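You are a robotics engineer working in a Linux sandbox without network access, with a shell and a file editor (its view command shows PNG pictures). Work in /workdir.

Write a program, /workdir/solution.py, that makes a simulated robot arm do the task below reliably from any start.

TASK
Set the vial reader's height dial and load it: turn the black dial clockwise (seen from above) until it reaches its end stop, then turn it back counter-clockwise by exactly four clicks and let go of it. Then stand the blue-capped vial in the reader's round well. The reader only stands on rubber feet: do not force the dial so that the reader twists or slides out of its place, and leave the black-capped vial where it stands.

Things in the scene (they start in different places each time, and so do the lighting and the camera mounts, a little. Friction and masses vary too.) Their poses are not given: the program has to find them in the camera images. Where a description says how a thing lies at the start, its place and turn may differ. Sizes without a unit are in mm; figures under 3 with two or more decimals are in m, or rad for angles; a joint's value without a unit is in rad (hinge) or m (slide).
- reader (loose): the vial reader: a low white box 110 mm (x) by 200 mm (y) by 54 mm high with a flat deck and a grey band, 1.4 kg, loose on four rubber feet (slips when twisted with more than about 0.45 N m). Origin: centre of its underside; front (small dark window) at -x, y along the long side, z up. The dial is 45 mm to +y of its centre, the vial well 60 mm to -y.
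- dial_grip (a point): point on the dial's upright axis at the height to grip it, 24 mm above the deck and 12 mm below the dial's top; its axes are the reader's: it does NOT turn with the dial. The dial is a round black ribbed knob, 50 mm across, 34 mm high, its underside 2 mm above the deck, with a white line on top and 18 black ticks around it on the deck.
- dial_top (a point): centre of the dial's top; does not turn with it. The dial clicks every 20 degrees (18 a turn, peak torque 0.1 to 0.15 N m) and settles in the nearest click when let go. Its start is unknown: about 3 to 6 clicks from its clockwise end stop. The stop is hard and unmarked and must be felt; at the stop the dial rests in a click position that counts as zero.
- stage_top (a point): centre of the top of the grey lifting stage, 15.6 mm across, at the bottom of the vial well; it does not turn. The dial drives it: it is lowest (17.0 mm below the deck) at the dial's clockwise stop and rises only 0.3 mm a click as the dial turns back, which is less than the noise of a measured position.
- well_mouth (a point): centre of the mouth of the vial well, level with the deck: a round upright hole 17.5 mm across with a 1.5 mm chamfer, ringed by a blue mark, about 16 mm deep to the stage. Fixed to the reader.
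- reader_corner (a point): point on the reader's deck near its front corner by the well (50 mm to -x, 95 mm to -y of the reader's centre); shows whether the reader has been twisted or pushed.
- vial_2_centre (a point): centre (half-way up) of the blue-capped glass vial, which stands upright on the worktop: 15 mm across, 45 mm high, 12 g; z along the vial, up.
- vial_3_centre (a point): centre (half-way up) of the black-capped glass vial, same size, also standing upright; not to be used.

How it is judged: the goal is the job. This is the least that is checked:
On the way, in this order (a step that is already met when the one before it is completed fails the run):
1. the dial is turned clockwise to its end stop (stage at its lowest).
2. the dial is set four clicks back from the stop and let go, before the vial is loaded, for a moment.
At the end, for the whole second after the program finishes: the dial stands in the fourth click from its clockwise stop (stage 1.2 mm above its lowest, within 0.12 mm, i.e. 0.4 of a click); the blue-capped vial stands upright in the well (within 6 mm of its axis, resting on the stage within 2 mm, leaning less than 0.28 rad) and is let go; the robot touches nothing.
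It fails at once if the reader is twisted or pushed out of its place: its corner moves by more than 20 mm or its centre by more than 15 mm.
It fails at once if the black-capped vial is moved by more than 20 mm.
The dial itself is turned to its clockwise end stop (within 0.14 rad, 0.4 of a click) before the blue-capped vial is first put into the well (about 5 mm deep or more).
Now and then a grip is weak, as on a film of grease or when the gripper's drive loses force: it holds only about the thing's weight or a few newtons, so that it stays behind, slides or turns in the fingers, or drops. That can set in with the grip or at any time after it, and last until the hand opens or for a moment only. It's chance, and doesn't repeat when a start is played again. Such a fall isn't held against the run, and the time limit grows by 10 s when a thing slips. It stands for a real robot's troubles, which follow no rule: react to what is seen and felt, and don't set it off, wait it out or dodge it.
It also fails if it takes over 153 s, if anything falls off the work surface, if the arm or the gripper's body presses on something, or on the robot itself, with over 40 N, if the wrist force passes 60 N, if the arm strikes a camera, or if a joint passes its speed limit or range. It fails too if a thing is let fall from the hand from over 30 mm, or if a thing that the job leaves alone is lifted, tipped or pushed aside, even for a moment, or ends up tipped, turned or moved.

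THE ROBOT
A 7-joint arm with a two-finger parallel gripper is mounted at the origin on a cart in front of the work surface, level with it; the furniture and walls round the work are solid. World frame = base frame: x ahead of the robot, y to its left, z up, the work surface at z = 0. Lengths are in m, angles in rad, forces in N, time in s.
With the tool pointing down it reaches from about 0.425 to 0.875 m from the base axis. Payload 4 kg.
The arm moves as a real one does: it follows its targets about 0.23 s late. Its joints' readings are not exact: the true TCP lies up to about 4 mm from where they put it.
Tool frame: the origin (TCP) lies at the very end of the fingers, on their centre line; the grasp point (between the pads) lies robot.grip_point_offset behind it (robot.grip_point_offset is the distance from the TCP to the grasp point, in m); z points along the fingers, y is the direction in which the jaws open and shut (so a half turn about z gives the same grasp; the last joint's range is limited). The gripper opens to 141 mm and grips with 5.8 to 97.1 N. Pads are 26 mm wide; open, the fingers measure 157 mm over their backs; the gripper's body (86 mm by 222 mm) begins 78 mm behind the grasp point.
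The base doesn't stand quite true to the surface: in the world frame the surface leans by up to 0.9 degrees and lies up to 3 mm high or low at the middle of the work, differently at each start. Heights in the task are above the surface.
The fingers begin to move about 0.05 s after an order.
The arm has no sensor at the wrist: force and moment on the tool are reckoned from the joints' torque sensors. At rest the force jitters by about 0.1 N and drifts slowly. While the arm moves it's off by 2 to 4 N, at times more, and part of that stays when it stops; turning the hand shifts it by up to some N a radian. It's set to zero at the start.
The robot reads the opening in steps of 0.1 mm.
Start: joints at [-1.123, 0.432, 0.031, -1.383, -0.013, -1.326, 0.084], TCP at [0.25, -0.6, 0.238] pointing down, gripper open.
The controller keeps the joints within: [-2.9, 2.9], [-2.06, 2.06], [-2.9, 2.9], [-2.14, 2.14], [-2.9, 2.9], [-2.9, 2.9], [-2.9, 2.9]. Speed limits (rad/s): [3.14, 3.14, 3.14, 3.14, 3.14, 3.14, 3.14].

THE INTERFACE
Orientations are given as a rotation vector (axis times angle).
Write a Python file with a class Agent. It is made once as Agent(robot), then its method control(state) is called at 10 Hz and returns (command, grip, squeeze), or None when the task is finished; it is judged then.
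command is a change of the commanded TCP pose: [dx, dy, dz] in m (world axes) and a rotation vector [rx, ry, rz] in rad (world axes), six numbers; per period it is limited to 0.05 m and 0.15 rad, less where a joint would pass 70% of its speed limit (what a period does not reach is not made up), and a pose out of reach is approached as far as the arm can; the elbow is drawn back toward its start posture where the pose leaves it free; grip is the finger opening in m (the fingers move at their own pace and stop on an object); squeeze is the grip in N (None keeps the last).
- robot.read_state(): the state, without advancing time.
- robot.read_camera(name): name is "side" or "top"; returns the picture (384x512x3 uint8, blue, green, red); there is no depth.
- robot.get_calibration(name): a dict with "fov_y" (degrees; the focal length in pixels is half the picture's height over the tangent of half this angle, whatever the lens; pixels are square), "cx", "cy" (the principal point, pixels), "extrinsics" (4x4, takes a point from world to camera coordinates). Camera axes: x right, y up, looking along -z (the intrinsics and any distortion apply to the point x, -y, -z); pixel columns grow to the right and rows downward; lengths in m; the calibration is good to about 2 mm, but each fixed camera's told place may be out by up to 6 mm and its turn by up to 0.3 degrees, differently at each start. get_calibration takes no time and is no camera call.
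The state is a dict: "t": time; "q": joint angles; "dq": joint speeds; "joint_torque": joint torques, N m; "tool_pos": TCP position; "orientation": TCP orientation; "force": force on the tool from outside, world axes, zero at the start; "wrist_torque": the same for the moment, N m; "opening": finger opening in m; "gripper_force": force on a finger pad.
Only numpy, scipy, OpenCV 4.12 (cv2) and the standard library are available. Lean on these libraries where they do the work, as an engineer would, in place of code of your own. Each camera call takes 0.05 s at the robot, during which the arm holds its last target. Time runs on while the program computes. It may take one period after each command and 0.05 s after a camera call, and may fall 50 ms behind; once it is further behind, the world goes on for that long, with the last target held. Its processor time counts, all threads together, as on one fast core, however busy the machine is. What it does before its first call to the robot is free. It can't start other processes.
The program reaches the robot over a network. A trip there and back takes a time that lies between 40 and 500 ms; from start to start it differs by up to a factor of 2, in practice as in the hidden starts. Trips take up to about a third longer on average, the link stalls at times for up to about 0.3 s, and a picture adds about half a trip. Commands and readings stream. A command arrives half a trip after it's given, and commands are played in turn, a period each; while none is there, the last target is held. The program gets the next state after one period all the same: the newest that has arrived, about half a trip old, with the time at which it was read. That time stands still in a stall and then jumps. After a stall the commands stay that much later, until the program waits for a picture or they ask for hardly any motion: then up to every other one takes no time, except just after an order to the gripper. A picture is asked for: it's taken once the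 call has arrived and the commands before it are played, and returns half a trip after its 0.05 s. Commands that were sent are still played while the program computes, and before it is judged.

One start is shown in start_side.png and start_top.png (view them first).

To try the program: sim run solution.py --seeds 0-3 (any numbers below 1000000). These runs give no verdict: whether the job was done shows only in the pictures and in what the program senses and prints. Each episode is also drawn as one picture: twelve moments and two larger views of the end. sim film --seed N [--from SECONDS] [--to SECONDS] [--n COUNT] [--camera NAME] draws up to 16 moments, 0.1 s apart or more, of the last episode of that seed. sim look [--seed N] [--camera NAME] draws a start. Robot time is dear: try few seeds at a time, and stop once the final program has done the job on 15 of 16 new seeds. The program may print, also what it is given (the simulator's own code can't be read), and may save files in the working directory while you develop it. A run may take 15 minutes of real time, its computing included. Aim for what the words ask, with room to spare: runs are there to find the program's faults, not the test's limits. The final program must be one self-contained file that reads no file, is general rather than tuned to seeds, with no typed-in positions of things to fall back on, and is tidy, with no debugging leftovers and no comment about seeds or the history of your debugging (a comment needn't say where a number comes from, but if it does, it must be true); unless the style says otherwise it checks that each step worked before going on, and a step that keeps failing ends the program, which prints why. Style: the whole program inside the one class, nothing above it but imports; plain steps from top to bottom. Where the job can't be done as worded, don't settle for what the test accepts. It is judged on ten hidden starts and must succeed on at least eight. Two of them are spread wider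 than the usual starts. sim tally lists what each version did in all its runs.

View /workdir/start_side.png

View /workdir/start_top.png

```bash
cd /workdir; ls -la; sim --help; sim run --help; sim look --help; sim film --help; nproc; python3 -c "import cv2,scipy,numpy;print(cv2.__version__,scipy.__version__,numpy.__version__)"
```

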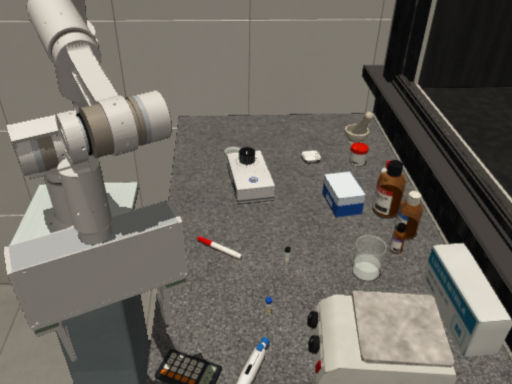

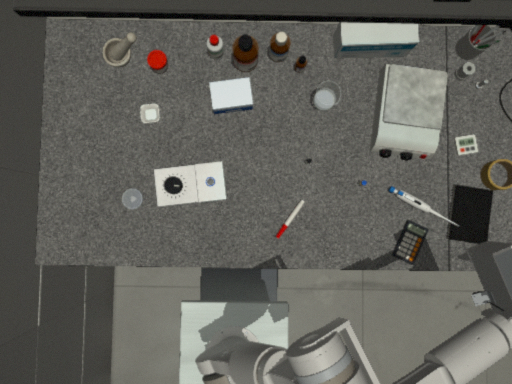

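```text
total 584
drwxr-xr-x  3 agent agent   4096 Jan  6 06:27 .
drwxr-xr-x 23 root  root    4096 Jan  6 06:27 ..
drwxr-xr-x  2 agent agent   4096 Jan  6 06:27 pics
-rw-r--r--  1 agent agent 261015 Jan  1  1970 start_side.png
-rw-r--r--  1 agent agent 320450 Jan  1  1970 start_top.png
usage: sim [-h] {run,look,film,tally} ...

positional arguments:
  {run,look,film,tally}

options:
  -h, --help            show this help message and exit
usage: sim run [-h] [--seeds SEEDS] [--film] program

positional arguments:
  program

options:
  -h, --help     show this help message and exit
  --seeds SEEDS
  --film
usage: sim look [-h] [--seed SEED] [--camera CAMERA]

options:
  -h, --help       show this help message and exit
  --seed SEED
  --camera CAMERA
usage: sim film [-h] [--seed SEED] [--from START] [--to STOP] [--n N]
                [--camera CAMERA]

options:
  -h, --help       show this help message and exit
  --seed SEED
  --from START
  --to STOP
  --n N
  --camera CAMERA
4
4.12.0 1.16.1 2.3.5
```

```bash
cd /workdir; sim tally; for s in 1 2 3; do sim look --seed $s; done; sim look --seed 1 --camera top; ls -la pics; python3 -c "
import cv2
a=cv2.imread('start_top.png');b=cv2.imread('start_side.png')
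cv2.imwrite('pics/z1.png',cv2.resize(a[130:250,120:420],None,fx=5,fy=5,interpolation=cv2.INTER_CUBIC))
cv2.imwrite('pics/z2.png',cv2.resize(b[130:330,190:330],None,fx=6,fy=6,interpolation=cv2.INTER_CUBIC))
"
```

View /workdir/pics/z1.png

View /workdir/pics/z2.png

```text
no runs yet
picture: /workdir/pics/look_1.png
picture: /workdir/pics/look_2.png
picture: /workdir/pics/look_3.png
picture: /workdir/pics/look_4.png
total 1116
drwxr-xr-x 2 agent agent   4096 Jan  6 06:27 .
drwxr-xr-x 3 agent agent   4096 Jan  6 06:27 ..
-rw-r--r-- 1 agent agent 268502 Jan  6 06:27 look_1.png
-rw-r--r-- 1 agent agent 266451 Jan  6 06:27 look_2.png
-rw-r--r-- 1 agent agent 264691 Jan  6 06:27 look_3.png
-rw-r--r-- 1 agent agent 324403 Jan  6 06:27 look_4.png
```

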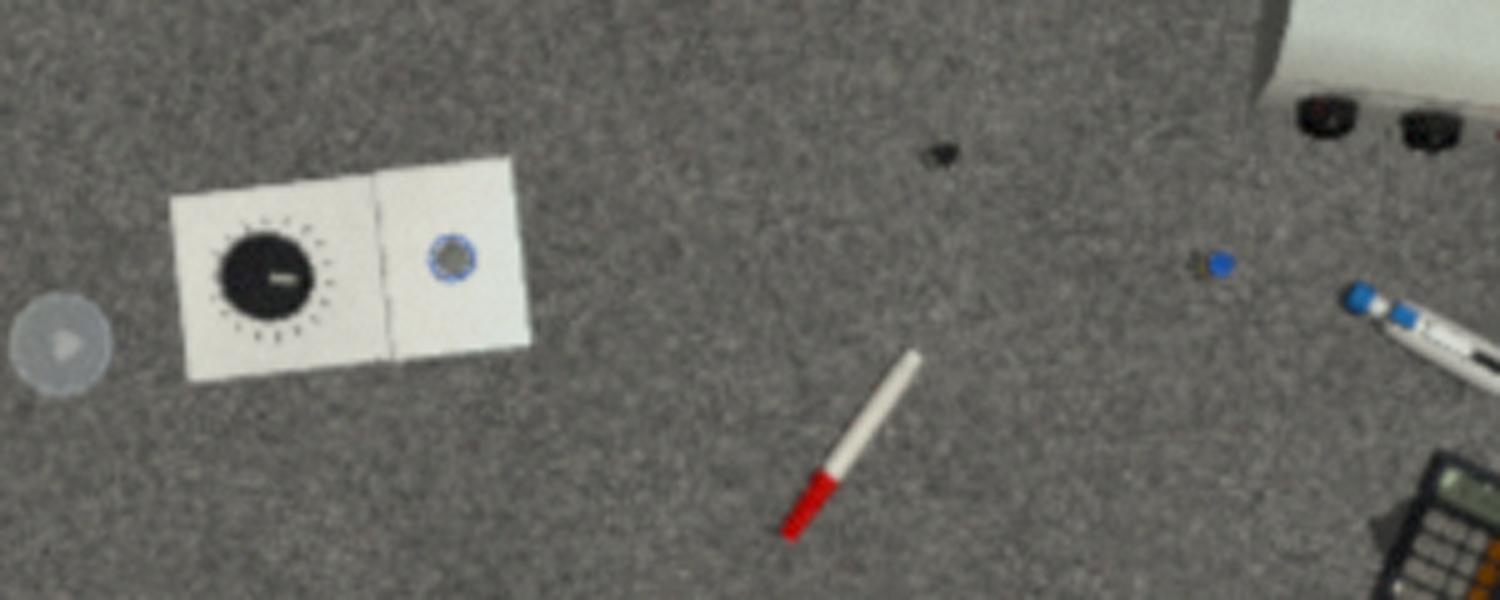

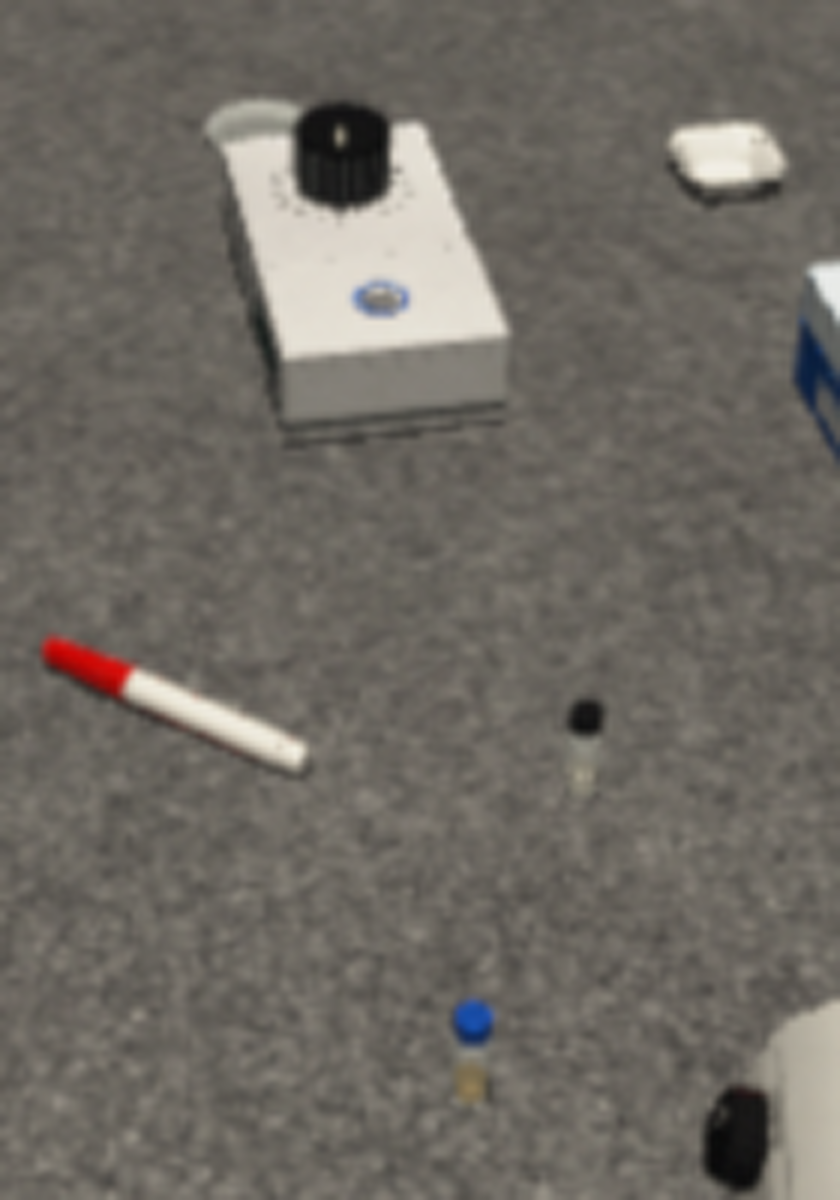

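```bash
cd /workdir; for s in 2 3 4 5 6 7 8 9; do sim look --seed $s --camera top; done; python3 -c "
import cv2,numpy as np
ims=[cv2.imread(f'pics/look_{i}.png') for i in range(1,13)]
print([i.shape for i in ims])
cv2.imwrite('pics/z1.png',np.vstack([np.hstack(ims[i:i+3]) for i in (0,3,6,9)]))
"
```

View /workdir/pics/z1.png

```text
picture: /workdir/pics/look_5.png
picture: /workdir/pics/look_6.png
picture: /workdir/pics/look_7.png
picture: /workdir/pics/look_8.png
picture: /workdir/pics/look_9.png
picture: /workdir/pics/look_10.png
picture: /workdir/pics/look_11.png
picture: /workdir/pics/look_12.png
[(384, 512, 3), (384, 512, 3), (384, 512, 3), (384, 512, 3), (384, 512, 3), (384, 512, 3), (384, 512, 3), (384, 512, 3), (384, 512, 3), (384, 512, 3), (384, 512, 3), (384, 512, 3)]
```

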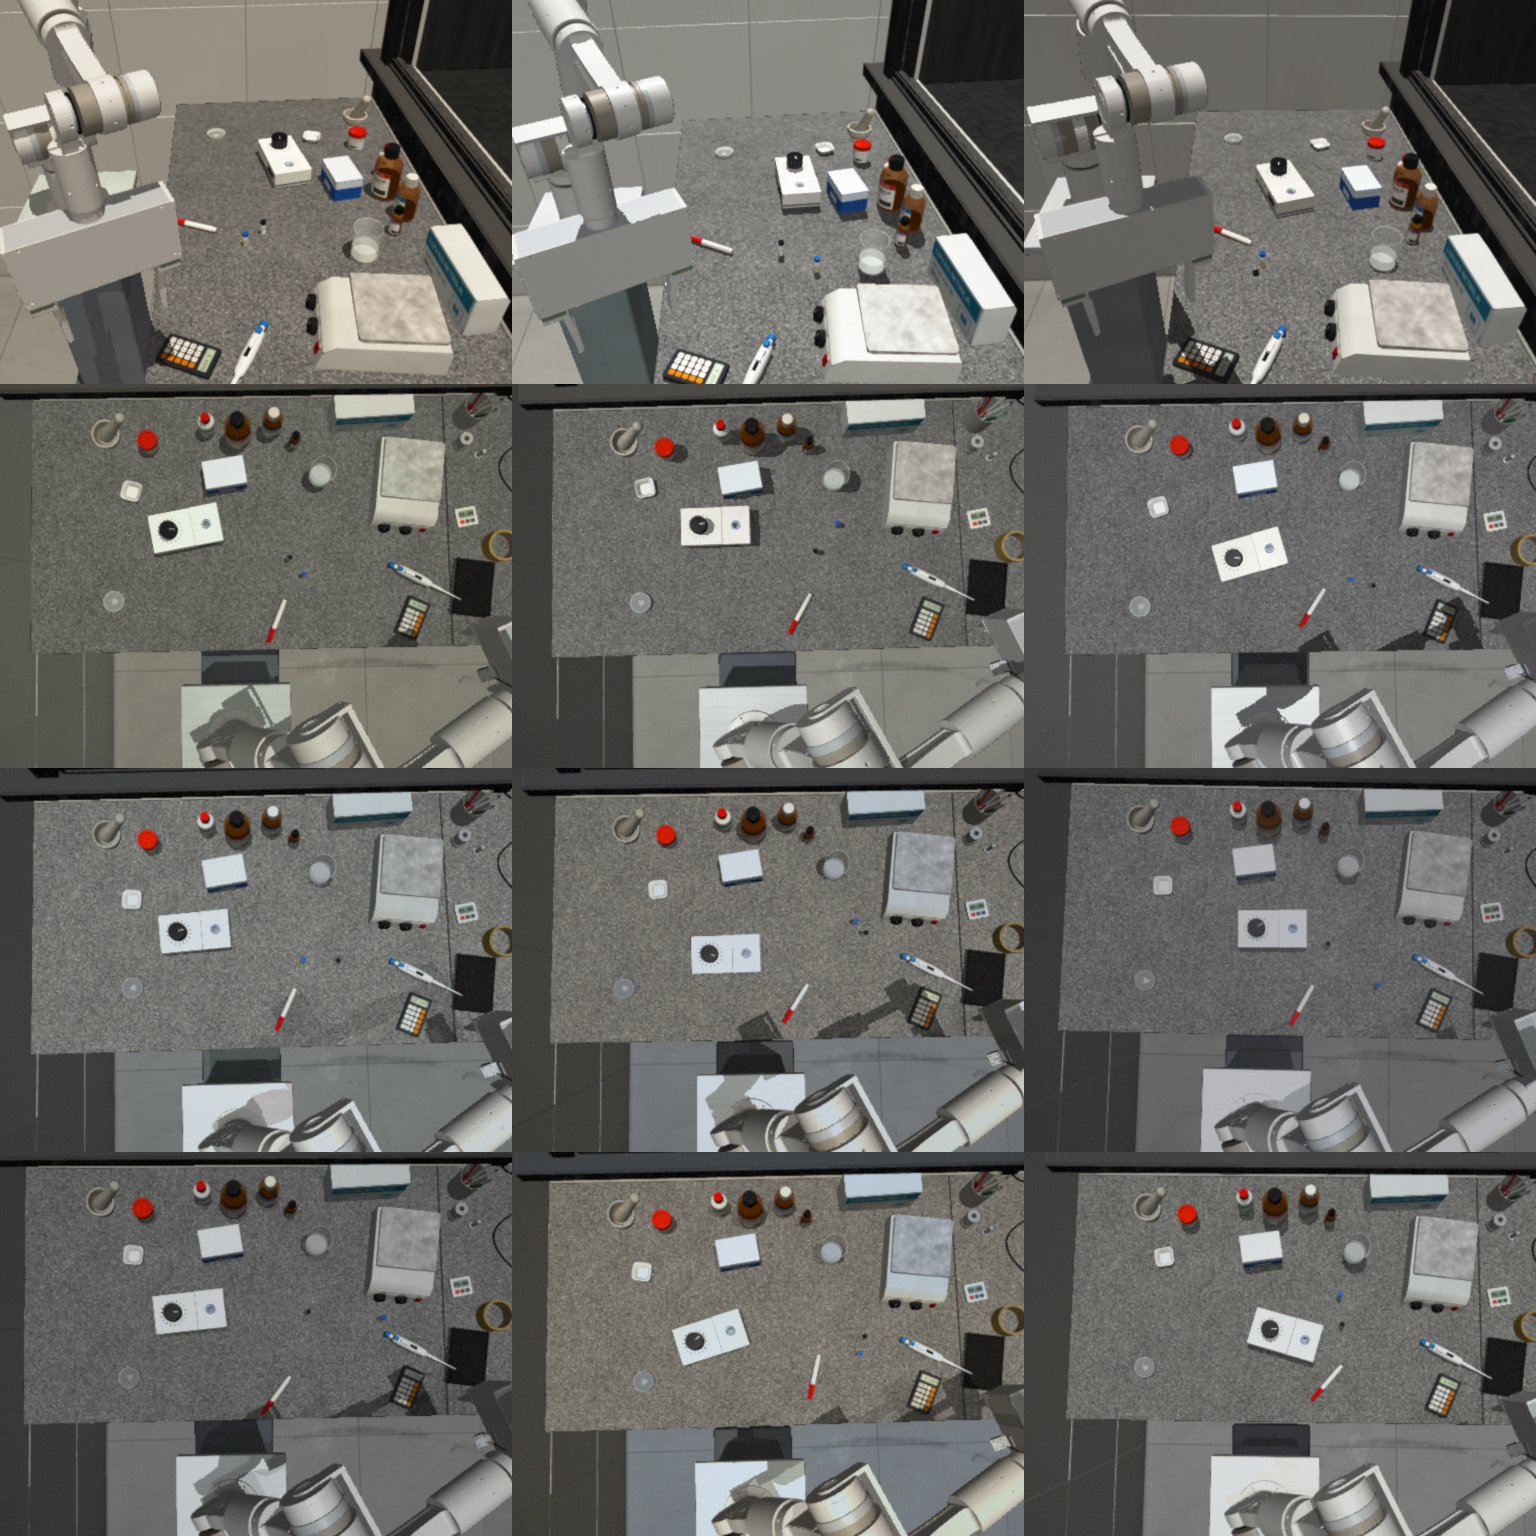

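```bash
cd /workdir; mkdir -p data dev; cat > dev/grab.py <<'E'
import numpy as np, pickle, time, os
class Agent:
    def __init__(s, robot):
        s.r=robot
    def control(s, st):
        r=s.r
        d={c:dict(cal=r.get_calibration(c),im=[r.read_camera(c) for _ in range(2)]) for c in('top','side')}
        d['st']=st
        n=len([f for f in os.listdir('/workdir/data') if f.startswith('g_')])
        key=int(abs(np.array(d['top']['cal']['extrinsics']).sum())*1e6)
        pickle.dump(d,open(f'/workdir/data/g_{key}.pkl','wb'))
        print(key, r.read_state()['t'], r.grip_point_offset, [a for a in dir(r) if a[0]!='_'])
        print(st)
        for c in ('top','side'): print(d[c]['cal'])
        return None
E
time sim run dev/grab.py --seeds 0-3; ls data
```

```text
seed 0: ran (4.72 s)
  peaks (forces smoothed over 0.04 s; joint_speed as a share of its limit): {'wrist_N': 0.31, 'joint_speed': 0.0}
  printed:
    82456 3.1417 0.0115 ['IKError', 'get_calibration', 'grip_point_offset', 'read_camera', 'read_state']
    {'t': 0.0, 'q': array([-1.12001581,  0.43251925,  0.03410421, -1.38815001, -0.00986466,
           -1.32577129,  0.08587504]), 'dq': array([-0.00442923, -0.00179343, -0.00375491, -0.00051438,  0.00057388,
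            0.00466777,  0.00030873]), 'joint_torque': array([ -0.45325005, -43.83209029,  -2.06581345,  14.76148371,
            -1.22734793,  -0.04586953,   0.05629419]), 'tool_pos': array([ 0.25380874, -0.59610732,  0.23606751]), 'orientation': array([-2.61173245,  1.73450766,  0.00277146]), 'force': array([0., 0., 0.]), 'wrist_torque': array([-0.00400384, -0.00258983, -0.00602241]), 'gripper_force': 0.0, 'opening': 0.140539}
    {'fov_y': 44.24696215620713, 'cx': 250.74685021764844, 'cy': 184.735545229972, 'extrinsics': array([[ 0.00267711, -0.99997417, -0.00667061, -0.02771575],
           [ 0.99685882,  0.00214064,  0.0791701 , -0.51632311],
           [-0.07915378, -0.0068616 ,  0.9968388 , -1.3585296 ],
           [ 0.        ,  0.        ,  0.        ,  1.        ]])}
    {'fov_y': 43.045282305021196, 'cx': 249.7289464652974, 'cy': 189.19878651724372, 'extrinsics': array([[ 0.99584981, -0.08865141, -0.02059333, -0.49274932],
           [ 0.06764613,  0.56961154,  0.81912556, -0.07341986],
           [-0.06088644, -0.8171191 ,  0.57324447, -1.36891732],
           [ 0.        ,  0.        ,  0.        ,  1.        ]])}
seed 1: ran (4.63 s)
  peaks (forces smoothed over 0.04 s; joint_speed as a share of its limit): {'wrist_N': 0.11, 'joint_speed': 0.0}
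  printed:
    87116 3.0083 0.0115 ['IKError', 'get_calibration', 'grip_point_offset', 'read_camera', 'read_state']
    {'t': 0.0, 'q': array([-1.12624357,  0.43252037,  0.03426952, -1.3881341 , -0.01321037,
           -1.32622216,  0.08540932]), 'dq': array([-0.00163033, -0.00056021,  0.00510821,  0.00346394,  0.0028692 ,
            0.00213729,  0.00156403]), 'joint_torque': array([  0.3390764 , -43.85763312,  -1.71408744,  14.78965613,
            -1.5463769 ,  -0.07464971,   0.06497947]), 'tool_pos': array([ 0.24909169, -0.59808998,  0.23623416]), 'orientation': array([-2.60969978,  1.74218391,  0.00573829]), 'force': array([0., 0., 0.]), 'wrist_torque': array([ 0.00594298, -0.01359726,  0.00402289]), 'gripper_force': 0.0, 'opening': 0.140539}
    {'fov_y': 44.24696215620713, 'cx': 250.74685021764844, 'cy': 184.735545229972, 'extrinsics': array([[-0.01921581, -0.99979359,  0.00659757, -0.03484471],
           [ 0.99891402, -0.01891793,  0.04257809, -0.48319957],
           [-0.04244448,  0.00740858,  0.99907136, -1.36903669],
           [ 0.        ,  0.        ,  0.        ,  1.        ]])}
    {'fov_y': 43.045282305021196, 'cx': 249.7289464652974, 'cy': 189.19878651724372, 'extrinsics': array([[ 0.99742815, -0.06826816, -0.02182977, -0.49602866],
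           [ 0.05876243,  0.60451676,  0.7944221 , -0.04401651],
           [-0.04103727, -0.79366173,  0.60697364, -1.38656895],
           [ 0.        ,  0.        ,  0.        ,  1.        ]])}
seed 2: ran (3.57 s)
  peaks (forces smoothed over 0.04 s; joint_speed as a share of its limit): {'wrist_N': 0.94, 'joint_speed': 0.0}
  printed:
    1095 2.1 0.0115 ['IKError', 'get_calibration', 'grip_point_offset', 'read_camera', 'read_state']
    {'t': 0.0, 'q': array([-1.12050664,  0.43728348,  0.03414864, -1.38812392, -0.01001517,
           -1.32389666,  0.08601707]), 'dq': array([ 0.01262596, -0.0067688 ,  0.00078988,  0.00273917, -0.00065257,
            0.00220139,  0.00077248]), 'joint_torque': array([-6.25576564e-01, -3.34968438e+01, -1.94007925e+00,  1.47846172e+01,
           -1.15852793e+00, -1.08455917e-01, -1.99969811e-03]), 'tool_pos': array([ 0.25379956, -0.59682643,  0.23299538]), 'orientation': array([-2.61006545,  1.73447463,  0.00667642]), 'force': array([0., 0., 0.]), 'wrist_torque': array([ 0.00149672,  0.00780848, -0.00425279]), 'gripper_force': 0.0, 'opening': 0.140539}
    {'fov_y': 44.24696215620713, 'cx': 250.74685021764844, 'cy': 184.735545229972, 'extrinsics': array([[-0.02936131, -0.99944753, -0.0155741 , -0.02373344],
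           [ 0.99641986, -0.03050104,  0.07884891, -0.50115818],
           [-0.07928038, -0.01320324,  0.99676492, -1.38087038],
           [ 0.        ,  0.        ,  0.        ,  1.        ]])}
    {'fov_y': 43.045282305021196, 'cx': 249.7289464652974, 'cy': 189.19878651724372, 'extrinsics': array([[ 0.99675082, -0.07969716, -0.01166918, -0.51067112],
           [ 0.05466597,  0.56294272,  0.82468608, -0.09057347],
           [-0.05915606, -0.82264443,  0.56547034, -1.37684404],
           [ 0.        ,  0.        ,  0.        ,  1.        ]])}
seed 3: ran (3.32 s)
  peaks (forces smoothed over 0.04 s; joint_speed as a share of its limit): {'wrist_N': 1.44, 'joint_speed': 0.0}
  printed:
    51528 1.875 0.0115 ['IKError', 'get_calibration', 'grip_point_offset', 'read_camera', 'read_state']
    {'t': 0.0, 'q': array([-1.11930752,  0.43731908,  0.03433707, -1.38806937, -0.01308008,
           -1.32346643,  0.08632021]), 'dq': array([ 0.00457552, -0.00403227,  0.00096878,  0.00530908, -0.00480961,
           -0.00017971, -0.00521726]), 'joint_torque': array([ -0.83065688, -33.88122467,  -2.04998635,  14.61497408,
            -1.55639357,  -0.08136504,   0.07478408]), 'tool_pos': array([ 0.25377479, -0.59718718,  0.23313877]), 'orientation': array([-2.61394161,  1.73361222,  0.00823816]), 'force': array([0., 0., 0.]), 'wrist_torque': array([-0.00395531, -0.00549859, -0.00840831]), 'gripper_force': 0.0, 'opening': 0.140539}
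    {'fov_y': 44.24696215620713, 'cx': 250.74685021764844, 'cy': 184.735545229972, 'extrinsics': array([[-0.01242272, -0.99989245, -0.00779545, -0.03322657],
           [ 0.99691719, -0.01298902,  0.07737827, -0.49554426],
           [-0.0774712 , -0.00681017,  0.99697133, -1.37358597],
           [ 0.        ,  0.        ,  0.        ,  1.        ]])}
    {'fov_y': 43.045282305021196, 'cx': 249.7289464652974, 'cy': 189.19878651724372, 'extrinsics': array([[ 0.99670016, -0.0717941 ,  0.03787347, -0.51020784],
           [ 0.01126848,  0.58444932,  0.81135197, -0.03779078],
           [-0.08038541, -0.80824786,  0.58332974, -1.36724798],
           [ 0.        ,  0.        ,  0.        ,  1.        ]])}
4 run
g_1095.pkl
g_51528.pkl
g_82456.pkl
g_87116.pkl

real	0m8.834s
user	0m0.034s
sys	0m0.004s
```

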